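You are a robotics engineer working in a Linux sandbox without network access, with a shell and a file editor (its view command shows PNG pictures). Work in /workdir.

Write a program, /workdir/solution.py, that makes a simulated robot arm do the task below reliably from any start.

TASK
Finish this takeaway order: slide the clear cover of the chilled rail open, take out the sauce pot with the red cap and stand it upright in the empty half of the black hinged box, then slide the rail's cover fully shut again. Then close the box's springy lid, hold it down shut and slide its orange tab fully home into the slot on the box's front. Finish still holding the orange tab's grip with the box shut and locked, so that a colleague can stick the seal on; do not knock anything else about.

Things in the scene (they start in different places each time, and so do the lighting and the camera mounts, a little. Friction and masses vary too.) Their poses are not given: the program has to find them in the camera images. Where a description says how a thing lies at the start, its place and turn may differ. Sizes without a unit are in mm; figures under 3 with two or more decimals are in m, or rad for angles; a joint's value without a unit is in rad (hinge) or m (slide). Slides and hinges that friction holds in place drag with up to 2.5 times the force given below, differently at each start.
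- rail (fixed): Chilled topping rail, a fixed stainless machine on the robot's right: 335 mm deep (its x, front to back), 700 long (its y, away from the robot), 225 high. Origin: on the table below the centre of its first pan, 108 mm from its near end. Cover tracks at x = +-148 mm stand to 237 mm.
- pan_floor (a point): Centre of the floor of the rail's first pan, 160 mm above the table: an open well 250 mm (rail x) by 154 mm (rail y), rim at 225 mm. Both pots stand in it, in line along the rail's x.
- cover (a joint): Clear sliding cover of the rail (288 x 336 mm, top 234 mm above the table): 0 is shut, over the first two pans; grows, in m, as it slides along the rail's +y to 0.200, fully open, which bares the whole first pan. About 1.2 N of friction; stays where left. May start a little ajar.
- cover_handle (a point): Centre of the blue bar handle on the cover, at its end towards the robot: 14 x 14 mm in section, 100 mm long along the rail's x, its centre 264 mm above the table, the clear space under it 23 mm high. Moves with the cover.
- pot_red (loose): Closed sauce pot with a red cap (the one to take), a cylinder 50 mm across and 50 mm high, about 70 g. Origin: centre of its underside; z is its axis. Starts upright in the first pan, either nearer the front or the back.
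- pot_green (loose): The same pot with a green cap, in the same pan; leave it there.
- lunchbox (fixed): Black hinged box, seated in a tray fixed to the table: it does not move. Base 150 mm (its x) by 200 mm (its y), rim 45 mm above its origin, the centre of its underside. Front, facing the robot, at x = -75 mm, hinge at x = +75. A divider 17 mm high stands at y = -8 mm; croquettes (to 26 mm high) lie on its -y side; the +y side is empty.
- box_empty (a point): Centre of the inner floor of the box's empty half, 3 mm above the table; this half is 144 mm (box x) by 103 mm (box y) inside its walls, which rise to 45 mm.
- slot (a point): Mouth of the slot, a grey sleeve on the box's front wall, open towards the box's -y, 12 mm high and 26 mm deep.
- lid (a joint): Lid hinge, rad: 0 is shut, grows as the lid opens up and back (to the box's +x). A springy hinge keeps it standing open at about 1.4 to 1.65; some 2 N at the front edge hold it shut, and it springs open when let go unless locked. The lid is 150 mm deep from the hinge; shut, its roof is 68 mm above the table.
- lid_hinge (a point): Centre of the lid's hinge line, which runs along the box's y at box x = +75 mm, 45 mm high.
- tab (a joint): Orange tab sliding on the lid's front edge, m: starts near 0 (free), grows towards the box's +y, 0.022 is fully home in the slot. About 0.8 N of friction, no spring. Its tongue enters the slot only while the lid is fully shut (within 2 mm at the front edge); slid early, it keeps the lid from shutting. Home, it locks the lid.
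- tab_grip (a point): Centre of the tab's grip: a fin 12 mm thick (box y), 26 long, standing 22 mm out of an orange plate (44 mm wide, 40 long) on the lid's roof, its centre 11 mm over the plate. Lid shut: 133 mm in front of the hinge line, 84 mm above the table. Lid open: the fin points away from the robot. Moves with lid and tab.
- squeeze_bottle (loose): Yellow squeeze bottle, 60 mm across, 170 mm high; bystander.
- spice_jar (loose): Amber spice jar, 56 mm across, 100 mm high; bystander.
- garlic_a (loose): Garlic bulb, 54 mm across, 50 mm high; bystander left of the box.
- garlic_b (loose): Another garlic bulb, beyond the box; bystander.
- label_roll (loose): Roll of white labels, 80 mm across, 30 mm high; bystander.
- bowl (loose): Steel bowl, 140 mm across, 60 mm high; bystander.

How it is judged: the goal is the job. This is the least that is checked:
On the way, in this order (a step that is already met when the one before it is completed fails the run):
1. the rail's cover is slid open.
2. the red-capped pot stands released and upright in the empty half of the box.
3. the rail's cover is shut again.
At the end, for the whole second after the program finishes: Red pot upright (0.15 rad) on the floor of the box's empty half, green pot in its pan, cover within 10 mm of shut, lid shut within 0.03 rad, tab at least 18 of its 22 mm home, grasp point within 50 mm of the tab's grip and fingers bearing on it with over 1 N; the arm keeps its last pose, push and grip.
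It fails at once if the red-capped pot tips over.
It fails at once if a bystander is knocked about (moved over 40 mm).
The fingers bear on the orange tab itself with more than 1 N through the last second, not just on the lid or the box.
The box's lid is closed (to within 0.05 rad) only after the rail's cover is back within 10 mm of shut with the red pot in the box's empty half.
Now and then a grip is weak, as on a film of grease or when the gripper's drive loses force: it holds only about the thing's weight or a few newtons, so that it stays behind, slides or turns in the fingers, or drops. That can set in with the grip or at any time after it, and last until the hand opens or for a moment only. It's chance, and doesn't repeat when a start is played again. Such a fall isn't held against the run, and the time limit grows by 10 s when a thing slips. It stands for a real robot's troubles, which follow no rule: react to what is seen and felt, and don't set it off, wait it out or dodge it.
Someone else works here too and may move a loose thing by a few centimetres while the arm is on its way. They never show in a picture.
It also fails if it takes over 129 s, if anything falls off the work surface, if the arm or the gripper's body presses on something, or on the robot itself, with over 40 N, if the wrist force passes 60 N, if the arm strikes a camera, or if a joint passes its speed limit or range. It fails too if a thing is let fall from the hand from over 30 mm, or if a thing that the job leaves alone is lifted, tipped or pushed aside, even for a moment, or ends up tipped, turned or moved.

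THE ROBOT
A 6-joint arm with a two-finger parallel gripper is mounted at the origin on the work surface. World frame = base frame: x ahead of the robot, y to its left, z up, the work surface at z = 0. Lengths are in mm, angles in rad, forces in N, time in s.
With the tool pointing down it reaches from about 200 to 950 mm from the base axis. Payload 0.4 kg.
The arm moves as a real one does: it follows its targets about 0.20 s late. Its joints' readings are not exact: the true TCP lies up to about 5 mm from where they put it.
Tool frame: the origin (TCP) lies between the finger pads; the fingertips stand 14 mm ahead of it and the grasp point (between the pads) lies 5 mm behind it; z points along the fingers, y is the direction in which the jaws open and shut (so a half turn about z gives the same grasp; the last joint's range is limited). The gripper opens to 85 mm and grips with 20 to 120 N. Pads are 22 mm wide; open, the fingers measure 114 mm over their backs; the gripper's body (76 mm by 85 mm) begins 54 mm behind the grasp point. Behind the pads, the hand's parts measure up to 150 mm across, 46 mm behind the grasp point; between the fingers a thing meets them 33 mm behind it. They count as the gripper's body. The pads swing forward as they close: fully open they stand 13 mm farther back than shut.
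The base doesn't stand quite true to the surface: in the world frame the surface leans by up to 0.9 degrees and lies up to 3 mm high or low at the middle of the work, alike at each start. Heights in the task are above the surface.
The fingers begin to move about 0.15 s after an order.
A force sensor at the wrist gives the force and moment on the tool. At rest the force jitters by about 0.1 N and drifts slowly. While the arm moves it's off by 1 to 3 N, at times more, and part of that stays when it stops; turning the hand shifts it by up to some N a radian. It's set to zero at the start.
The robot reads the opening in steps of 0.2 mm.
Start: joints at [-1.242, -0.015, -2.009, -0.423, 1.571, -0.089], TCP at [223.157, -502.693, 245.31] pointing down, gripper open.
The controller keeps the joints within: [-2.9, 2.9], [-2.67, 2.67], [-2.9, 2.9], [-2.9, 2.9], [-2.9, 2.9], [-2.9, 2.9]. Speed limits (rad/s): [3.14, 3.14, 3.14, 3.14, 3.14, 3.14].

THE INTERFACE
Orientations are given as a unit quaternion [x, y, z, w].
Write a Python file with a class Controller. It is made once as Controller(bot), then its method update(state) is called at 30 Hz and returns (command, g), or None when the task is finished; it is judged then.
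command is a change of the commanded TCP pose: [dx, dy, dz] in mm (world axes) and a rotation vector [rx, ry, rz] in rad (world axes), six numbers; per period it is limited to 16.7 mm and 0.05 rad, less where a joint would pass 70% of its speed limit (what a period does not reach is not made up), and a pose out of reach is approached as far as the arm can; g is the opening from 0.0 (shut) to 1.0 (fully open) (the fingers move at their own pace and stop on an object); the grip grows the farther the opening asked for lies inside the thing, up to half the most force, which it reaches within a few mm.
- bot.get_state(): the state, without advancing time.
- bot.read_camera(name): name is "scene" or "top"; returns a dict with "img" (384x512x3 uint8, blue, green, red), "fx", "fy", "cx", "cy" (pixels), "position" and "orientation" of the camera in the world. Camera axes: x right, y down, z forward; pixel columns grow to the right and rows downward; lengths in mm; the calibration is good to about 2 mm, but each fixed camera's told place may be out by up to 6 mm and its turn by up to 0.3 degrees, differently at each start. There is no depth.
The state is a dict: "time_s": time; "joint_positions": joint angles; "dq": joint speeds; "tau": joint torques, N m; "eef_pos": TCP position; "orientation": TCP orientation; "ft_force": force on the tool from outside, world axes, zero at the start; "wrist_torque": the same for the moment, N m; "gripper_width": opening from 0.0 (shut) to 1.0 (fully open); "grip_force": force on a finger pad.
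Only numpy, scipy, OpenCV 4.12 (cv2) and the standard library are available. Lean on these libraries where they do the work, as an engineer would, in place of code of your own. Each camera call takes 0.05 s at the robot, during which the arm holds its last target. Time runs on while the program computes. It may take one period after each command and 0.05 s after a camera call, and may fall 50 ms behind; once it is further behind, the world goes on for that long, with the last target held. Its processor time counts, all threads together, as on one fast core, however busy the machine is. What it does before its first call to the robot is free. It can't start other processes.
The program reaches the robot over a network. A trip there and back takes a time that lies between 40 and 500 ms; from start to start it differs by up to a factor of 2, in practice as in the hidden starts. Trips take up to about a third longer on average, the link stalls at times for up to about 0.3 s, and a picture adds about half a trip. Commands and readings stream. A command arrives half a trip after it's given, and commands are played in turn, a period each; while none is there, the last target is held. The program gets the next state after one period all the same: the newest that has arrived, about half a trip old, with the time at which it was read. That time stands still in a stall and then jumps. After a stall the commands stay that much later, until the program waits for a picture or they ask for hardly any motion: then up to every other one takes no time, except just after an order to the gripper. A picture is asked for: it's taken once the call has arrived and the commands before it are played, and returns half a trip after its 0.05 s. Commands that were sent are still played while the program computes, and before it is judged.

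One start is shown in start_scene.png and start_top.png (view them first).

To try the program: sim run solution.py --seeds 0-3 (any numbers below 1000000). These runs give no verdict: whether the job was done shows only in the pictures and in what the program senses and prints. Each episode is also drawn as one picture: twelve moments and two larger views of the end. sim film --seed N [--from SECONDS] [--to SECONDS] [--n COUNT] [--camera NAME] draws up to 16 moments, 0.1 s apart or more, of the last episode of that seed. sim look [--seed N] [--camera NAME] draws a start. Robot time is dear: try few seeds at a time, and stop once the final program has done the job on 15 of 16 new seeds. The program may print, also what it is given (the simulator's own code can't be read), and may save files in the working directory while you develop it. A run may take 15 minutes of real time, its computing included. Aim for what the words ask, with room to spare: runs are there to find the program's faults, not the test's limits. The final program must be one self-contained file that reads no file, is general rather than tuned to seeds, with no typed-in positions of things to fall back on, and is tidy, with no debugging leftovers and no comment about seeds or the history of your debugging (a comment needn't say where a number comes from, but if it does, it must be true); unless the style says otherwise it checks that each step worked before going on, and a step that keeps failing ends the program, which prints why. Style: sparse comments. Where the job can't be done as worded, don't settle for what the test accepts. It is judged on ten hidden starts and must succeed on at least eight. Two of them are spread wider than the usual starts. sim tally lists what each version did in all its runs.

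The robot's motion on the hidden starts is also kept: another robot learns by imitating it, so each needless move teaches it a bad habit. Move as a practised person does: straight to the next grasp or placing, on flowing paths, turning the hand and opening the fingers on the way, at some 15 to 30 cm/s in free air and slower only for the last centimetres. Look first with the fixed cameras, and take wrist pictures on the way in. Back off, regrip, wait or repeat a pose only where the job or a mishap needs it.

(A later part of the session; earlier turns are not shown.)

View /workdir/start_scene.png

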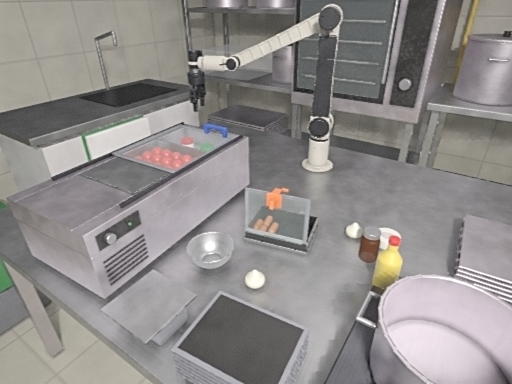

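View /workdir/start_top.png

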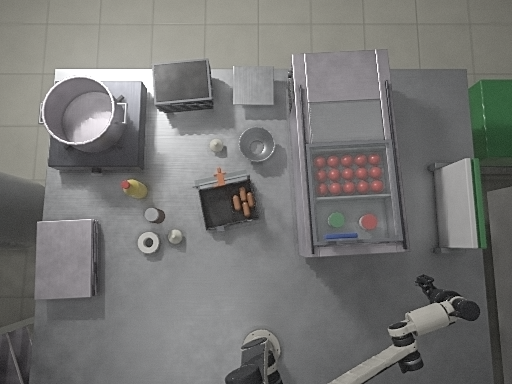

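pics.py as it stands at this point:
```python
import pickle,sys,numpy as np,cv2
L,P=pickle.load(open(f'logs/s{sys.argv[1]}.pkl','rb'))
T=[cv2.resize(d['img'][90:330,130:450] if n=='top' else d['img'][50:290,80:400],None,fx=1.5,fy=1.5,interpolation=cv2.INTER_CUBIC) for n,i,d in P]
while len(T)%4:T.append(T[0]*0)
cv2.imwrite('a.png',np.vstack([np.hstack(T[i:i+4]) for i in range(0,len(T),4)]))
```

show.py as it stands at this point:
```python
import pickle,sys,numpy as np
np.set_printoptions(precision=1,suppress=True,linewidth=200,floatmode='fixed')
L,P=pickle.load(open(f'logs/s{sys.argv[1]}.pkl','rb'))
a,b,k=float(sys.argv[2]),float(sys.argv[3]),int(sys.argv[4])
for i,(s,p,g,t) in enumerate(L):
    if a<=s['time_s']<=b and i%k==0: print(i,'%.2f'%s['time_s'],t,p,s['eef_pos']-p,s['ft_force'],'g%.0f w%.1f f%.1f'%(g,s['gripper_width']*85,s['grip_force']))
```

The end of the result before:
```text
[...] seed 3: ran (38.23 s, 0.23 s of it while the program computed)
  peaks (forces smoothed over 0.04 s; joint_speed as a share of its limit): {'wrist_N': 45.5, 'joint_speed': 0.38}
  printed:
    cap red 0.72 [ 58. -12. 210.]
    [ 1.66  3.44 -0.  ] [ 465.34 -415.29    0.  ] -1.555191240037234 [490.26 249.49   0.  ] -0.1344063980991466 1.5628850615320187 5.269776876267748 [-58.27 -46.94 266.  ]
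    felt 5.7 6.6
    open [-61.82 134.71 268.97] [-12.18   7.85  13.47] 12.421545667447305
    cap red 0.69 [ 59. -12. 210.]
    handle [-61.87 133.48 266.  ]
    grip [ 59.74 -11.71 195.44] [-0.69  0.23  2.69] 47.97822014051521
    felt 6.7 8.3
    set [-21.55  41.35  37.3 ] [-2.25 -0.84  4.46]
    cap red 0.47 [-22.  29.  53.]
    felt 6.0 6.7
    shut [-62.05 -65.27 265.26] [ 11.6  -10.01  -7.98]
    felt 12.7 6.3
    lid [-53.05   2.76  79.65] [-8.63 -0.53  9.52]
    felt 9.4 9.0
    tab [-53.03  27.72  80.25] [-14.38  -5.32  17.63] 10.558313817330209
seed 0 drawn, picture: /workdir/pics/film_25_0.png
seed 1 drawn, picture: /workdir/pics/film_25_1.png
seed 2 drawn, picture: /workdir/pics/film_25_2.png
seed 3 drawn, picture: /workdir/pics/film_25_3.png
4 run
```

```bash
cd /workdir; python pics.py 1; cp a.png b.png; python pics.py 2; python -c "
import cv2,numpy as np
cv2.imwrite('a.png',np.vstack([cv2.imread('b.png'),cv2.imread('a.png')]))"; python show.py 2 2 8 3;echo; python show.py 2 11 13.5 3;echo;  python show.py 2 15.5 24 4;echo; python show.py 2 28 37 3; echo; python show.py 1 10 19 5
```

View /workdir/a.png

```text
42 2.02 handle [ 398.0 -277.3  317.7] [ -98.6 -129.9   -3.4] [-1.8  1.1 -0.2] g45 w45.0 f0.0
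45 2.15 handle [ 413.2 -257.8  318.5] [ -92.8 -122.9   -2.5] [-0.4 -0.5 -0.6] g45 w45.0 f0.0
48 2.24 handle [ 428.3 -238.3  319.3] [ -93.5 -124.0   -2.4] [-1.0  0.1  0.3] g45 w45.0 f0.0
51 2.36 handle [ 442.5 -220.1  318.6] [ -89.8 -119.2   -0.7] [-0.3  0.5 -0.2] g45 w45.0 f0.0
54 2.45 handle [ 451.7 -208.5  311.9] [ -85.2 -112.8    6.8] [-0.8 -0.5 -0.3] g45 w45.0 f0.0
57 2.56 handle [ 456.5 -202.9  302.5] [-73.6 -97.2  17.0] [-0.0 -0.6  1.3] g45 w45.0 f0.0
60 2.66 handle [ 459.0 -200.2  291.3] [-61.6 -79.7  28.0] [-1.3  0.1 -1.3] g45 w45.0 f0.0
63 2.76 handle [ 459.9 -199.7  279.5] [-48.3 -60.1  39.9] [ 0.0  1.6 -2.3] g45 w45.0 f0.0
66 2.86 handle [ 460.2 -199.7  269.4] [-34.2 -40.8  50.3] [-0.6  0.5 -0.2] g45 w45.0 f0.0
69 2.96 handle [ 460.4 -199.7  266.0] [-22.0 -24.3  51.3] [-0.3 -0.4  0.4] g45 w45.0 f0.0
72 3.02 handle [ 460.4 -199.7  266.0] [-15.1 -16.3  49.2] [ 0.3 -0.4 -0.1] g11 w45.0 f0.0
75 3.16 handle [ 460.4 -199.7  266.0] [-5.6 -6.3 40.0] [ 0.5 -0.5  1.1] g11 w45.0 f0.0
78 3.22 handle [ 460.4 -199.7  266.0] [-3.6 -3.8 33.2] [ 0.0 -1.3 -0.2] g11 w45.0 f0.0
81 3.33 handle [ 460.4 -199.7  266.0] [-1.4 -1.3 18.9] [ 0.8 -1.0  0.1] g11 w45.0 f0.0
84 3.44 slide [ 463.7 -199.9  266.0] [-4.1 -0.2  8.4] [-0.4  0.0  0.2] g11 w45.0 f0.0
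87 3.56 slide [ 473.9 -200.6  266.0] [-13.8   0.7   3.0] [ 0.2 -0.2 -0.3] g11 w41.5 f0.0
90 3.66 slide [ 489.8 -201.7  266.0] [-29.5   1.7   1.4] [-0.2 -0.5 -0.1] g11 w26.9 f0.0
93 3.74 slide [ 506.4 -202.8  266.0] [-46.3   2.8   0.8] [-2.9  1.4  3.3] g11 w14.4 f1.6
96 3.85 slide [ 523.1 -203.9  266.0] [-62.6   3.9   1.0] [-2.9  0.9  3.5] g11 w12.4 f58.9
99 3.96 slide [ 539.8 -205.0  266.0] [-78.2   5.0   1.0] [-3.6  1.4  8.6] g11 w12.4 f59.6
102 4.06 slide [ 556.5 -206.1  266.0] [-90.2   5.9   1.1] [-3.0  1.3  7.6] g11 w12.4 f59.7
105 4.15 slide [ 573.1 -207.3  266.0] [-98.1   6.4   1.1] [-5.2  1.7  8.8] g11 w12.4 f59.7
108 4.27 slide [ 589.8 -208.4  266.0] [-99.1   6.6   1.3] [-2.8  1.9  8.4] g11 w12.4 f59.7
111 4.33 slide [ 606.5 -209.5  266.0] [-105.6    7.1    1.4] [-2.7  1.8  8.2] g11 w12.4 f59.7
114 4.40 slide [ 621.7 -210.5  266.0] [-110.1    7.4    1.6] [-4.8  1.8  8.4] g11 w12.4 f59.7
117 4.49 slide [ 630.5 -211.1  266.0] [-104.0    7.1    1.7] [-5.2  3.3  9.8] g11 w12.4 f59.7
120 4.65 feel [ 633.0 -211.3  266.0] [-79.9   5.6   2.1] [-3.6  1.9  9.5] g11 w12.4 f59.7
123 4.74 feel [ 634.0 -211.3  266.0] [-65.5   4.8   2.2] [-3.0  2.2  9.7] g11 w12.4 f59.7
126 4.86 feel [ 635.0 -211.4  266.0] [-46.9   3.6   2.4] [-2.7  2.6  8.0] g11 w12.4 f59.7
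129 4.97 feel [ 636.0 -211.5  266.0] [-30.4   2.6   2.7] [-4.4  2.0  8.9] g11 w12.4 f59.7
132 5.04 feel [ 637.0 -211.5  266.0] [-21.1   2.1   2.8] [-4.3  2.3  8.8] g11 w12.4 f59.8
135 5.13 feel [ 638.0 -211.6  266.0] [-13.2   1.6   2.9] [-3.0  1.6  9.1] g11 w12.4 f59.8
138 5.22 feel [ 639.0 -211.7  266.0] [-9.0  1.3  2.9] [-2.8  2.2  9.1] g11 w12.4 f59.8
141 5.36 feel [ 640.0 -211.7  266.0] [-6.2  1.2  3.0] [-3.2  2.4  9.4] g11 w12.4 f59.8
144 5.46 feel [ 641.0 -211.8  266.0] [-5.6  1.1  3.0] [-3.2  2.3  9.4] g11 w12.4 f59.8
147 5.56 feel [ 642.0 -211.9  266.0] [-5.3  1.1  3.0] [-3.6  2.6  9.8] g11 w12.4 f59.8
150 5.66 feel [ 643.0 -211.9  266.0] [-5.2  1.1  3.0] [-3.2  2.3  9.4] g11 w12.4 f59.8
153 5.75 feel [ 637.0 -211.5  266.0] [1.0 0.7 3.0] [-11.4   4.2  13.5] g11 w12.4 f60.3
156 5.84 release [ 637.0 -211.5  266.0] [1.1 0.7 2.9] [-17.2   6.8  16.3] g45 w12.4 f60.8
159 5.95 release [ 637.0 -211.5  266.0] [1.2 0.7 2.9] [-24.1   9.4  19.0] g45 w12.4 f61.2
162 6.05 topot [ 637.0 -211.5  269.5] [ 1.3  0.7 -0.6] [-30.4  11.8  22.0] g45 w12.4 f61.6
165 6.11 topot [ 636.8 -211.7  279.9] [  1.5   0.8 -11.1] [-33.8  12.6  23.3] g45 w12.4 f61.9
168 6.22 topot [ 633.3 -214.3  296.1] [  5.1   3.4 -27.3] [-37.5  13.5  24.9] g45 w12.4 f62.0
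171 6.35 topot [ 623.6 -221.5  307.2] [ 14.8  10.6 -38.6] [-4.5  1.9  3.0] g74 w14.8 f0.9
174 6.47 topot [ 607.4 -233.5  310.8] [ 30.5  22.7 -44.6] [-0.3  0.0  0.1] g74 w31.8 f0.0
177 6.56 topot [ 589.8 -246.6  310.7] [ 48.0  35.7 -44.6] [ 0.0 -0.5  0.3] g74 w44.4 f0.0
180 6.64 topot [ 572.2 -259.7  310.5] [ 64.1  49.4 -44.9] [-0.9 -0.4 -1.5] g74 w45.0 f0.0
183 6.75 topot [ 554.6 -272.8  310.4] [ 81.0  62.0 -36.6] [ 1.5  0.6 -0.8] g74 w45.0 f0.0
186 6.84 topot [ 537.0 -285.9  310.3] [ 96.4  72.4 -23.6] [1.7 0.2 0.6] g74 w45.0 f0.0
189 6.94 topot [ 519.4 -299.0  310.2] [106.9  79.5 -10.7] [0.7 0.8 0.4] g74 w52.0 f0.0
192 7.06 topot [ 505.7 -309.2  305.8] [106.9  77.3   4.4] [0.5 0.1 0.7] g74 w68.8 f0.0
195 7.15 topot [ 498.7 -314.5  293.8] [98.9 71.7 17.7] [ 1.9 -0.4  1.1] g74 w73.9 f0.0
198 7.25 topot [ 497.4 -315.4  281.2] [82.7 60.2 29.9] [-0.5 -0.8  0.9] g74 w74.1 f0.0
201 7.34 topot [ 497.4 -315.4  275.4] [66.3 48.5 35.3] [-1.8  0.0 -0.1] g74 w74.1 f0.0

276 11.02 carry [ 499.6 -311.5  265.2] [  0.4  -1.7 -70.0] [-0.9 -0.1  5.2] g38 w48.0 f63.4
279 11.10 carry [ 499.8 -305.4  284.2] [  0.1  -7.7 -89.0] [ 0.5 -1.3  6.2] g38 w48.0 f63.7
282 11.23 carry [ 500.3 -292.1  299.2] [  -3.1  -19.2 -103.4] [-0.6 -0.3 -2.0] g38 w48.0 f63.0
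285 11.33 carry [ 501.0 -270.1  307.6] [  -4.3  -41.1 -101.9] [-1.7 -0.9 -2.5] g38 w48.0 f63.0
288 11.42 carry [ 502.0 -242.3  308.6] [ -4.4 -69.3 -88.7] [ 0.9 -0.1 -0.3] g38 w48.0 f63.0
291 11.53 carry [ 502.9 -214.4  308.0] [ -4.8 -97.0 -66.8] [ 0.3 -0.4 -1.2] g38 w48.0 f63.0
294 11.63 carry [ 503.9 -186.5  307.5] [  -6.4 -123.6  -47.2] [-0.1 -0.2 -1.8] g38 w48.0 f63.0
297 11.67 carry [ 504.8 -158.5  306.9] [  -7.4 -149.8  -40.6] [ 0.1 -0.2 -1.7] g38 w48.0 f63.0
300 11.82 carry [ 505.8 -130.6  306.3] [  -7.3 -158.8  -16.1] [-0.4 -2.4 -0.1] g38 w48.0 f63.0
303 11.93 carry [ 506.6 -102.7  305.2] [  -5.4 -166.3   -3.3] [ 0.3 -0.7  1.0] g38 w48.0 f63.0
306 11.99 carry [507.1 -74.9 302.2] [  -4.8 -177.6    3.2] [-0.5 -0.9  1.1] g38 w48.0 f63.1
309 12.10 carry [507.2 -47.4 297.2] [  -3.7 -176.2    9.6] [-0.0  0.4 -1.6] g38 w48.0 f63.0
312 12.23 carry [506.9 -20.3 290.3] [  -1.9 -166.5   16.6] [ 3.2 -2.3 -0.5] g38 w48.0 f63.0
315 12.31 carry [506.3   6.3 281.9] [  -0.5 -172.2   24.8] [ 0.9 -0.3 -0.4] g38 w48.0 f63.0
318 12.40 carry [505.6  32.9 273.2] [   1.3 -172.9   32.9] [-0.1  1.5  0.5] g38 w48.0 f63.0
321 12.53 carry [504.9  59.5 264.5] [   2.7 -161.7   39.1] [ 0.6 -0.8 -2.7] g38 w48.0 f62.9
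324 12.64 carry [504.3  86.1 255.9] [   3.7 -158.0   44.0] [-0.4 -0.3  1.1] g38 w48.0 f63.0
327 12.73 carry [503.6 112.6 247.2] [   4.5 -159.3   47.9] [ 2.3 -0.3  0.3] g38 w48.0 f63.0
330 12.83 carry [503.1 138.8 237.5] [   4.7 -158.1   51.0] [1.0 2.2 0.1] g38 w48.0 f63.0
333 12.93 carry [503.0 158.4 224.3] [   4.2 -153.1   58.3] [-1.3  0.9 -0.8] g38 w48.0 f63.0
336 13.03 carry [503.3 169.6 211.5] [   3.2 -137.6   63.1] [-0.9  0.8  0.4] g38 w48.0 f63.0
339 13.13 carry [503.8 176.7 198.4] [   1.9 -116.5   67.4] [ 0.6  1.3 -0.3] g38 w48.0 f63.0
342 13.22 carry [504.5 181.2 184.2] [  0.7 -97.5  74.0] [ 0.3  0.1 -1.6] g38 w48.0 f63.0
345 13.33 carry [505.3 183.5 169.4] [ -0.6 -72.1  79.2] [ 0.3  1.6 -1.9] g38 w48.0 f63.0
348 13.43 carry [506.2 184.3 154.5] [ -2.2 -48.2  83.5] [-0.7  3.9 -1.6] g38 w48.0 f63.0

412 15.57 feel [512.9 190.0  31.0] [0.3 0.1 6.5] [-0.6  1.2  2.0] g38 w48.0 f63.3
416 15.71 release [512.9 190.0  38.0] [ 1.1  0.4 -0.6] [-2.3  0.2  8.4] g61 w48.0 f63.9
420 15.78 release [512.9 190.0  38.0] [ 1.5  0.5 -0.6] [-3.0  0.2 11.2] g61 w48.0 f64.2
424 15.97 back [512.8 190.0  39.5] [ 2.8  1.0 -2.2] [-3.5 -0.6 16.7] g61 w48.0 f64.7
428 16.06 back [512.3 189.8  51.8] [  3.8   1.3 -14.5] [-3.5 -0.2 16.8] g61 w48.0 f64.8
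432 16.23 back [511.4 189.6  76.3] [  2.1   0.9 -40.5] [-0.4  0.0 -0.9] g61 w53.9 f0.0
436 16.33 back [510.1 189.2 109.1] [  2.5   0.9 -73.5] [0.2 0.8 0.2] g61 w61.0 f0.0
440 16.48 back [508.8 188.9 142.2] [   3.6    1.2 -105.2] [ 0.2  0.3 -0.7] g61 w61.0 f0.0
444 16.61 back [507.5 188.5 175.3] [   4.4    1.3 -132.6] [-0.2  0.8 -0.7] g61 w61.0 f0.0
448 16.76 back [507.7 184.0 207.9] [   2.2    5.3 -149.2] [-1.6 -0.4 -0.1] g61 w61.0 f0.0
452 16.79 back [512.7 166.2 233.3] [  -3.2   23.0 -169.2] [-0.8 -0.2 -1.0] g45 w61.0 f0.0
456 17.00 back [522.0 137.4 246.5] [ -13.3   51.6 -137.5] [ 1.2 -0.6 -0.9] g45 w61.0 f0.0
460 17.16 back [532.3 106.4 253.6] [ -24.0   82.4 -108.4] [-1.8  0.5  2.1] g45 w61.0 f0.0
464 17.30 back [542.5  75.5 260.6] [-36.5 112.8 -91.7] [-0.1  0.8  0.2] g45 w61.0 f0.0
468 17.41 back [552.8  44.5 267.7] [-47.2 143.2 -76.1] [-0.3  2.3  0.2] g45 w61.0 f0.0
472 17.57 back [563.1  13.6 274.7] [-52.5 158.1 -52.7] [0.9 1.8 0.4] g45 w51.5 f0.0
476 17.70 back [573.4 -17.4 281.8] [-55.0 164.8 -43.6] [-0.0 -0.1 -0.7] g45 w45.0 f0.0
480 17.83 back [583.7 -48.3 288.8] [-55.8 167.0 -40.8] [0.4 1.9 0.4] g45 w45.0 f0.0
484 17.97 back [594.0 -79.3 295.8] [-56.1 167.6 -38.9] [-1.4  0.5 -0.5] g45 w45.0 f0.0
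488 18.08 back [ 604.3 -110.2  302.9] [-57.2 171.7 -38.6] [-0.2  0.6  0.6] g45 w45.0 f0.0
492 18.23 back [ 614.6 -141.1  309.9] [-55.8 167.7 -37.5] [ 1.9 -0.2 -0.4] g45 w45.0 f0.0
496 18.34 back [ 624.8 -172.0  316.8] [-57.6 173.3 -38.7] [ 2.5 -1.1 -0.4] g45 w45.0 f0.0
500 18.50 back [ 632.6 -196.2  314.3] [-53.0 160.5 -27.7] [ 1.4  2.4 -1.1] g45 w45.0 f0.0
504 18.61 back [ 635.8 -207.0  302.7] [-47.6 146.1 -10.3] [-0.5 -0.7 -0.3] g45 w45.0 f0.0
508 18.76 back [ 636.6 -211.0  287.5] [-36.7 115.4  13.0] [0.8 1.1 0.5] g45 w45.0 f0.0
512 18.88 back [ 636.2 -211.5  272.1] [-26.6  86.9  35.0] [ 0.9 -0.4 -1.7] g45 w45.0 f0.0
516 18.97 back [ 636.0 -211.5  266.0] [-19.8  67.6  45.5] [ 0.4  0.8 -1.1] g45 w45.0 f0.0
520 19.15 slide [ 635.6 -211.5  266.0] [-8.0 29.4 48.1] [ 0.6 -1.5  1.1] g11 w45.0 f0.0
524 19.96 slide [ 626.4 -210.8  266.0] [10.3 -0.6  1.4] [-0.4  0.2  3.5] g11 w12.4 f59.1
528 20.09 slide [ 606.0 -209.5  266.0] [30.7 -1.9  1.4] [-0.7 -0.1  2.9] g11 w12.4 f58.9
532 20.26 slide [ 583.6 -208.0  266.0] [53.1 -3.5  1.4] [-0.9 -0.3  4.4] g11 w12.4 f59.2
536 20.40 slide [ 561.1 -206.5  266.0] [75.6 -4.9  1.4] [ 2.8 -1.5  5.8] g11 w12.4 f59.4
540 20.53 slide [ 538.6 -204.9  266.0] [92.3 -6.1  1.3] [ 4.0 -1.9  5.4] g11 w12.4 f59.4
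544 20.63 slide [ 516.1 -203.4  266.0] [104.0  -6.9   1.2] [ 3.7 -0.4  5.7] g11 w12.4 f59.3
548 20.81 slide [ 493.6 -201.9  266.0] [101.0  -6.9   0.9] [ 2.7 -1.3  4.4] g11 w12.4 f59.2
552 20.90 slide [ 471.2 -200.4  266.0] [108.9  -7.5   0.8] [ 2.3 -3.5  4.6] g11 w12.4 f59.2
556 21.07 slide [ 451.9 -199.1  266.0] [99.0 -7.0  0.4] [ 4.0 -1.3  4.2] g11 w12.4 f59.1
560 21.20 slide [ 444.4 -198.6  266.0] [85.3 -6.3  0.1] [ 2.1 -1.5  3.0] g11 w12.4 f59.0
564 21.33 feel [ 443.1 -198.5  266.0] [64.1 -4.9 -0.1] [ 2.7 -1.3  2.9] g11 w12.4 f58.9
568 21.43 feel [ 441.8 -198.4  266.0] [48.5 -4.0 -0.3] [ 3.5 -3.3  1.1] g11 w12.4 f58.8
572 21.59 feel [ 440.5 -198.4  266.0] [25.0 -2.6 -0.6] [ 1.7 -3.2  0.7] g11 w12.4 f58.8
576 21.74 feel [ 439.1 -198.3  266.0] [12.0 -1.8 -0.7] [ 2.1 -3.5  0.6] g11 w12.4 f58.7
580 21.83 feel [ 437.8 -198.2  266.0] [ 9.0 -1.6 -0.8] [ 3.1 -5.6 -1.0] g11 w12.4 f58.6
584 22.01 feel [ 436.5 -198.1  266.0] [ 6.4 -1.4 -0.8] [ 3.0 -5.8 -1.0] g11 w12.4 f58.6
588 22.14 feel [ 435.1 -198.0  266.0] [ 6.1 -1.4 -0.8] [ 2.5 -5.4 -0.8] g11 w12.4 f58.6
592 22.25 feel [ 433.8 -197.9  266.0] [ 6.2 -1.4 -0.8] [ 2.5 -5.7 -1.1] g11 w12.4 f58.6
596 22.39 feel [ 432.5 -197.8  266.0] [ 6.1 -1.4 -0.9] [ 3.0 -5.8 -1.0] g11 w12.4 f58.6
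600 22.53 release [ 439.5 -198.3  266.0] [-1.1 -0.9 -0.8] [ 16.5 -11.0  -8.8] g32 w12.4 f58.5
604 22.67 release [ 439.5 -198.3  266.0] [-1.2 -0.9 -0.8] [ 19.0 -12.0 -11.4] g32 w12.4 f58.5
608 22.81 tolid [ 439.5 -198.3  272.1] [-1.3 -0.9 -6.8] [ 30.6 -18.3 -17.2] g32 w12.4 f58.5
612 22.93 tolid [ 440.5 -196.4  290.3] [ -2.5  -2.8 -25.0] [ 39.3 -21.2 -21.6] g32 w12.4 f58.5
616 23.07 tolid [ 447.2 -184.1  305.9] [ -9.0 -15.1 -40.8] [ 20.5 -12.4 -12.2] g32 w13.0 f40.7
620 23.18 tolid [ 460.9 -159.4  307.8] [-24.5 -38.0 -44.7] [ 0.0 -0.1 -1.1] g32 w26.9 f0.0
624 23.31 tolid [ 478.6 -127.1  305.2] [-41.3 -69.3 -40.8] [-0.1 -0.2 -0.1] g32 w32.0 f0.0
628 23.47 tolid [496.4 -94.7 302.6] [ -57.4 -101.7  -27.2] [-0.0 -0.4 -0.2] g32 w32.0 f0.0
632 23.58 tolid [514.3 -62.3 299.9] [ -72.6 -132.2   -9.3] [ 0.6 -1.1  1.0] g32 w32.0 f0.0
636 23.75 tolid [532.1 -29.9 297.3] [ -79.1 -145.0    7.2] [1.1 0.7 1.0] g32 w32.0 f0.0
640 23.86 tolid [549.9   2.5 294.7] [ -85.5 -156.7   12.4] [ 0.8 -1.2  0.7] g32 w32.0 f0.0

747 28.09 feel [493.2 144.6  92.2] [36.6 13.0 61.2] [0.6 0.9 0.8] g32 w32.0 f0.6
750 28.20 feel [493.2 144.6  91.2] [27.7 10.3 52.2] [0.8 0.6 1.2] g32 w32.0 f0.6
753 28.29 feel [493.2 144.6  90.2] [20.9  8.2 44.9] [1.3 0.5 0.7] g32 w32.0 f0.6
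756 28.36 feel [493.2 144.6  89.2] [16.8  7.0 39.8] [1.5 0.7 2.1] g32 w32.0 f0.6
759 28.52 feel [493.2 144.6  88.2] [ 7.5  4.2 23.1] [1.9 1.7 0.6] g32 w32.0 f0.7
762 28.62 feel [493.2 144.6  87.2] [ 3.7  2.9 15.3] [1.7 1.1 0.4] g32 w32.0 f0.7
765 28.71 feel [493.2 144.6  86.2] [ 1.9  2.2 11.5] [2.3 0.8 0.9] g32 w32.0 f0.7
768 28.82 feel [493.2 144.6  85.2] [0.8 1.9 8.9] [1.7 1.3 1.6] g32 w32.0 f0.7
771 28.91 feel [493.2 144.6  84.2] [0.3 1.5 7.9] [0.4 2.3 1.5] g32 w32.0 f0.8
774 29.01 feel [493.2 144.6  83.2] [0.0 1.0 7.2] [0.5 1.7 1.5] g32 w32.0 f0.8
777 29.12 feel [493.2 144.6  82.2] [-0.2  0.6  6.5] [-0.3  1.7  1.5] g32 w32.0 f0.9
780 29.22 feel [493.2 144.6  81.2] [-0.4  0.3  6.4] [-0.8  1.2  2.4] g32 w32.0 f0.9
783 29.32 feel [493.2 144.6  80.2] [-0.4  0.1  6.2] [-1.5  1.5  1.7] g32 w32.0 f1.0
786 29.42 feel [493.2 144.6  79.2] [-0.4 -0.1  6.2] [-1.7  1.3  2.2] g32 w32.0 f1.1
789 29.50 feel [493.2 144.6  78.2] [-0.4 -0.2  6.4] [-1.7  1.2  2.6] g32 w32.0 f1.1
792 29.62 feel [493.2 144.6  77.2] [-0.2 -0.3  6.3] [-2.0  0.7  2.3] g32 w32.0 f1.1
795 29.73 feel [493.2 144.6  76.2] [-0.2 -0.4  6.2] [-2.7  0.9  2.9] g32 w32.0 f1.2
798 29.82 feel [493.2 144.6  75.2] [-0.1 -0.4  6.4] [-2.9  0.4  2.5] g32 w32.0 f1.3
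801 29.92 feel [493.2 144.6  81.3] [-0.0 -0.3 -0.5] [-7.0 -1.0  6.9] g32 w32.0 f3.8
804 29.98 tab [492.6 146.9  81.3] [ 0.6 -2.6 -0.8] [-10.3  -2.0  11.7] g8 w32.0 f6.0
807 30.12 tab [491.8 149.7  81.3] [ 1.5 -5.4 -1.4] [-16.8  -3.3  19.5] g8 w32.0 f9.9
810 30.21 tab [491.0 152.6  81.3] [ 2.3 -8.3 -1.8] [-21.2  -3.9  24.6] g8 w32.0 f12.6
813 30.30 tab [490.2 155.5  81.3] [  3.1 -11.2  -2.2] [-25.1  -5.0  29.8] g8 w32.0 f15.3
816 30.42 tab [489.4 158.4  81.3] [  3.9 -14.0  -2.6] [-28.9  -6.0  34.4] g8 w32.0 f17.5
819 30.50 tab [488.9 160.3  81.3] [  4.4 -16.0  -1.8] [-20.1  -4.2  24.3] g8 w32.0 f12.4
822 30.62 tab [488.6 161.3  81.3] [  5.7 -15.3  -0.0] [-4.0  3.0 11.4] g8 w18.9 f10.8
825 30.63 tab [488.3 162.3  81.3] [  5.9 -15.7   0.0] [-4.5  4.0 11.3] g8 w17.7 f11.9
828 30.63 tab [488.1 163.2  81.3] [  6.1 -16.7   0.0] [-4.5  4.0 11.3] g8 w17.7 f11.9
831 30.90 tab [487.8 164.2  81.3] [  5.4 -13.9   0.5] [-0.1 -0.4  8.3] g8 w10.6 f62.9
834 31.02 tab [487.5 165.2  81.3] [  5.0 -12.6   0.5] [ 0.7 -0.8  7.4] g8 w10.6 f62.9
837 31.12 tab [487.2 166.1  81.3] [  4.8 -12.0   0.5] [ 0.8 -0.5  6.5] g8 w10.6 f62.8
840 31.20 tab [487.0 167.1  81.3] [  4.8 -12.2   0.6] [ 1.4 -0.4  6.5] g8 w10.6 f62.8
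843 31.29 tab [486.7 168.1  81.3] [  4.8 -12.2   0.6] [ 1.3 -0.4  6.4] g8 w10.6 f62.7
846 31.43 tab [486.4 169.0  81.3] [  4.7 -11.9   0.6] [ 1.7 -0.1  6.2] g8 w10.6 f62.8
849 31.50 tab [486.2 170.0  81.3] [  4.8 -12.1   0.6] [ 1.8 -0.1  5.5] g8 w10.6 f62.7
852 31.62 tab [485.9 170.9  81.3] [  4.7 -11.9   0.7] [ 2.3 -0.1  5.0] g8 w10.6 f62.6
855 31.73 tab [485.6 171.9  81.3] [  4.6 -11.8   0.7] [2.9 0.2 5.1] g8 w10.6 f62.6
858 31.78 tab [485.4 172.9  81.3] [  4.6 -11.6   0.7] [3.5 0.2 4.7] g8 w10.6 f62.8
861 31.93 tab [485.1 173.8  81.3] [ 3.9 -9.7  0.7] [5.3 1.4 3.6] g8 w10.6 f62.8
864 32.02 tab [484.8 174.8  81.3] [ 3.8 -9.3  0.8] [5.3 1.4 2.9] g8 w10.6 f62.5
867 32.10 tab [484.6 175.8  81.3] [ 3.8 -9.2  0.7] [5.9 1.2 1.9] g8 w10.6 f62.3
870 32.22 tab [484.3 176.7  81.3] [ 3.7 -9.0  0.8] [6.9 1.6 1.5] g8 w10.6 f62.1
873 32.33 tab [484.0 177.7  81.3] [ 3.6 -8.8  0.8] [7.6 2.0 0.9] g8 w10.6 f62.0
876 32.42 tab [483.8 178.7  81.3] [ 3.6 -8.9  0.8] [7.8 1.6 0.1] g8 w10.6 f61.8
879 32.48 tab [483.6 179.3  81.3] [ 3.7 -9.0  0.9] [ 7.8  1.8 -0.1] g8 w10.6 f61.7
882 32.62 tab [483.6 179.3  81.3] [ 3.3 -7.8  1.0] [ 8.8  0.6 -1.2] g8 w10.6 f61.4
885 32.72 tab [483.6 179.3  81.3] [ 3.3 -7.6  1.0] [ 9.5 -0.8 -1.4] g8 w10.6 f61.4
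888 32.83 tab [483.6 179.3  81.3] [ 3.2 -7.4  1.0] [ 9.8 -2.3 -1.4] g8 w10.6 f61.3
891 32.92 tab [483.6 179.3  81.3] [ 3.2 -7.2  1.0] [ 9.4 -3.8 -0.9] g8 w10.6 f61.5
894 33.02 tab [485.7 171.8  81.3] [1.1 0.4 1.0] [ 9.8 -5.3 -0.7] g8 w10.6 f61.6
897 33.13 tab [485.7 171.8  81.3] [1.0 0.6 1.0] [10.0 -6.9 -0.6] g8 w10.6 f61.7
900 33.19 tab [485.7 171.8  81.3] [1.0 0.7 1.0] [10.2 -7.6 -0.6] g8 w10.6 f61.6
903 33.32 tab [485.7 171.8  81.3] [1.0 0.8 1.0] [ 9.8 -8.0 -0.4] g8 w10.6 f61.5
906 33.38 tab [485.7 171.8  81.3] [1.0 0.8 1.0] [ 9.8 -8.3 -0.3] g8 w10.6 f61.5
909 33.52 tab [485.7 171.8  81.3] [1.1 0.2 0.9] [ 6.6 -4.0  0.9] g8 w10.6 f62.3
912 33.62 tab [485.7 171.8  81.3] [ 1.3 -0.2  0.8] [ 4.2 -1.3  1.9] g8 w10.6 f62.8
915 33.70 tab [485.7 171.8  81.3] [ 1.3 -0.3  0.8] [ 3.7 -0.8  2.5] g8 w10.6 f62.9

265 10.10 carry [ 471.6 -401.4  200.2] [ 0.3 -0.3 -5.7] [ 0.3 -0.3  2.2] g38 w49.1 f22.7
270 10.28 carry [ 471.6 -401.4  225.2] [  0.2  -0.1 -31.0] [ 0.5 -0.6  2.2] g38 w49.1 f22.7
275 10.44 carry [ 471.7 -401.1  258.4] [ -0.7   0.4 -65.0] [ 0.5 -0.6  2.8] g38 w49.1 f22.7
280 10.61 carry [ 473.0 -391.0  289.5] [ -3.8  -8.2 -87.8] [ 0.6 -0.3 -2.7] g38 w49.1 f22.2
285 10.78 carry [ 477.2 -359.9  307.6] [ -6.7 -40.6 -77.4] [-1.4  1.2 -1.0] g38 w49.1 f22.2
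290 10.93 carry [ 483.3 -313.9  308.3] [-13.2 -85.4 -50.0] [ 0.5 -0.3 -0.4] g38 w49.1 f22.2
295 11.11 carry [ 489.5 -267.9  307.4] [ -18.5 -116.4  -18.8] [-1.1 -1.3  0.5] g38 w49.1 f22.2
300 11.28 carry [ 495.6 -221.8  306.5] [ -17.3 -128.3   -0.8] [0.2 1.0 0.0] g38 w49.1 f22.2
305 11.44 carry [ 501.9 -175.8  305.0] [ -17.1 -130.4    3.1] [-0.7 -1.8 -1.8] g38 w49.1 f22.2
310 11.61 carry [ 508.4 -130.0  300.2] [ -16.6 -129.5    7.8] [-1.6 -0.3 -1.3] g38 w49.1 f22.2
315 11.78 carry [515.1 -84.8 291.8] [ -16.7 -128.1   15.3] [ 0.2  0.1 -0.6] g38 w49.1 f22.2
320 11.93 carry [522.0 -40.0 281.6] [ -17.7 -128.3   22.5] [ 1.1 -0.4  0.7] g38 w49.1 f22.2
325 12.10 carry [528.9   4.8 271.5] [ -18.2 -128.1   27.2] [ 2.7  1.9 -3.3] g38 w49.1 f22.2
330 12.27 carry [535.8  49.7 261.4] [ -18.7 -129.2   29.9] [ 0.5  1.9 -1.8] g38 w49.1 f22.2
335 12.44 carry [542.7  94.5 251.3] [ -18.5 -127.5   31.0] [ 1.2 -0.3 -0.6] g38 w49.1 f22.2
340 12.61 carry [549.6 139.3 241.2] [ -18.4 -127.9   31.1] [ 0.7  1.1 -0.3] g38 w49.1 f22.2
345 12.78 carry [556.4 181.0 227.2] [ -20.2 -125.3   31.9] [-0.0 -0.1  0.5] g38 w49.1 f22.2
350 12.92 carry [560.7 201.4 206.8] [ -18.7 -108.5   43.5] [2.3 1.5 1.1] g38 w49.1 f22.7
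355 13.10 carry [563.6 210.2 183.8] [-13.6 -69.1  55.1] [-0.2  2.8 -0.2] g38 w49.1 f22.7
360 13.27 carry [565.8 212.2 159.1] [-10.5 -33.1  64.0] [ 2.3  2.7 -0.7] g38 w49.1 f22.8
365 13.44 carry [567.7 212.6 134.3] [ -7.6 -12.5  68.1] [-0.7  0.5 -1.6] g38 w49.1 f22.7
370 13.59 carry [569.6 213.0 109.5] [-4.7 -4.2 74.8] [ 0.2  0.5 -1.2] g38 w49.1 f22.7
375 13.78 carry [571.5 213.4  84.6] [-3.9 -1.3 72.7] [ 1.2  0.7 -0.5] g38 w49.1 f22.7
380 13.93 carry [573.4 213.8  59.8] [-3.6 -1.3 74.0] [ 0.5  1.6 -0.6] g38 w49.1 f22.7
385 14.10 carry [574.6 214.1  44.7] [-2.0 -3.1 64.3] [ 0.8  1.5 -0.3] g38 w49.1 f22.7
390 14.28 feel [574.7 214.1  42.7] [-0.1 -2.2 40.3] [0.4 1.0 0.3] g38 w49.1 f22.7
395 14.44 feel [574.7 214.1  41.0] [ 1.4 -2.4 19.3] [ 0.4  1.9 -2.2] g38 w49.1 f22.7
400 14.60 feel [574.7 214.1  39.3] [ 1.0 -1.6  9.1] [ 1.2  1.8 -1.5] g38 w49.1 f22.7
405 14.78 feel [574.7 214.1  37.7] [ 0.6 -0.5  6.0] [ 1.1  1.3 -1.2] g38 w49.1 f22.7
410 14.93 feel [574.7 214.1  36.0] [ 0.3 -0.1  5.3] [ 0.3  1.5 -0.8] g38 w49.1 f22.7
415 15.10 feel [574.7 214.1  34.3] [0.1 0.1 5.0] [ 0.5  0.6 -0.6] g38 w49.1 f22.7
420 15.28 feel [574.7 214.1  32.7] [0.0 0.0 4.8] [ 0.4  1.7 -1.2] g38 w49.1 f22.7
425 15.42 feel [574.7 214.1  31.0] [0.1 0.1 5.1] [0.4 1.0 1.1] g38 w49.1 f22.9
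430 15.60 feel [574.7 214.1  29.3] [0.6 0.1 5.6] [0.2 0.3 2.3] g38 w49.1 f24.0
435 15.77 feel [574.7 214.1  27.7] [0.6 0.1 5.5] [0.5 1.0 2.1] g38 w49.1 f25.4
440 15.93 feel [574.7 214.1  26.0] [0.5 0.1 5.5] [0.4 0.9 2.9] g38 w49.1 f26.8
445 16.10 release [574.7 214.1  31.3] [ 0.9  0.5 -0.5] [-1.9  0.2  9.6] g61 w48.4 f62.8
450 16.26 release [574.7 214.1  31.3] [ 1.8  0.6 -0.6] [-3.3  0.2 15.3] g61 w48.4 f63.4
455 16.44 back [574.6 214.1  32.9] [ 2.5  0.8 -2.1] [-3.5 -0.0 17.9] g61 w48.4 f63.8
460 16.61 back [573.9 214.3  50.2] [ -0.1  -0.2 -22.1] [ 0.5  1.2 -0.4] g61 w59.0 f0.0
465 16.77 back [572.6 214.6  86.3] [  0.8  -0.6 -58.2] [ 0.8  1.2 -0.1] g61 w61.0 f0.0
470 16.92 back [571.0 214.9 127.9] [  2.2  -1.1 -95.4] [ 1.4  1.1 -0.1] g61 w61.0 f0.0
475 17.11 back [569.4 215.3 169.4] [   2.4   -1.6 -116.1] [ 0.5  1.5 -0.8] g61 w61.0 f0.0
480 17.27 back [568.4 210.3 210.3] [   2.9    3.8 -124.7] [ 0.5 -0.2 -1.5] g61 w61.0 f0.0
485 17.43 back [570.1 183.6 238.2] [   0.2   31.0 -112.9] [ 0.2  1.0 -0.7] g45 w61.0 f0.0
490 17.61 back [574.3 138.9 249.3] [ -5.5  75.8 -81.0] [-1.0  1.5  0.1] g45 w61.0 f0.0
495 17.76 back [578.7  93.3 257.7] [-11.6 117.9 -54.3] [0.3 1.8 0.7] g45 w61.0 f0.0
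500 17.93 back [583.1  47.8 266.2] [-14.0 136.0 -34.0] [1.5 3.4 0.3] g45 w45.2 f0.0
505 18.10 back [587.5   2.2 274.6] [-14.5 141.1 -28.6] [2.0 1.4 0.4] g45 w45.0 f0.0
510 18.25 back [591.9 -43.3 283.1] [-14.9 146.7 -28.6] [1.0 1.3 1.6] g45 w45.0 f0.0
515 18.44 back [596.3 -88.9 291.5] [-13.9 139.8 -27.2] [0.7 1.7 1.5] g45 w45.0 f0.0
520 18.61 back [ 600.7 -134.4  300.0] [-13.6 139.3 -27.0] [0.5 1.9 0.3] g45 w45.0 f0.0
525 18.77 back [ 605.1 -180.0  308.4] [-13.6 138.0 -24.8] [-1.5  1.9  1.4] g45 w45.0 f0.0
530 18.94 back [ 609.5 -225.3  316.8] [-13.6 137.8 -24.5] [ 0.1 -0.2  0.0] g45 w45.0 f0.0
```

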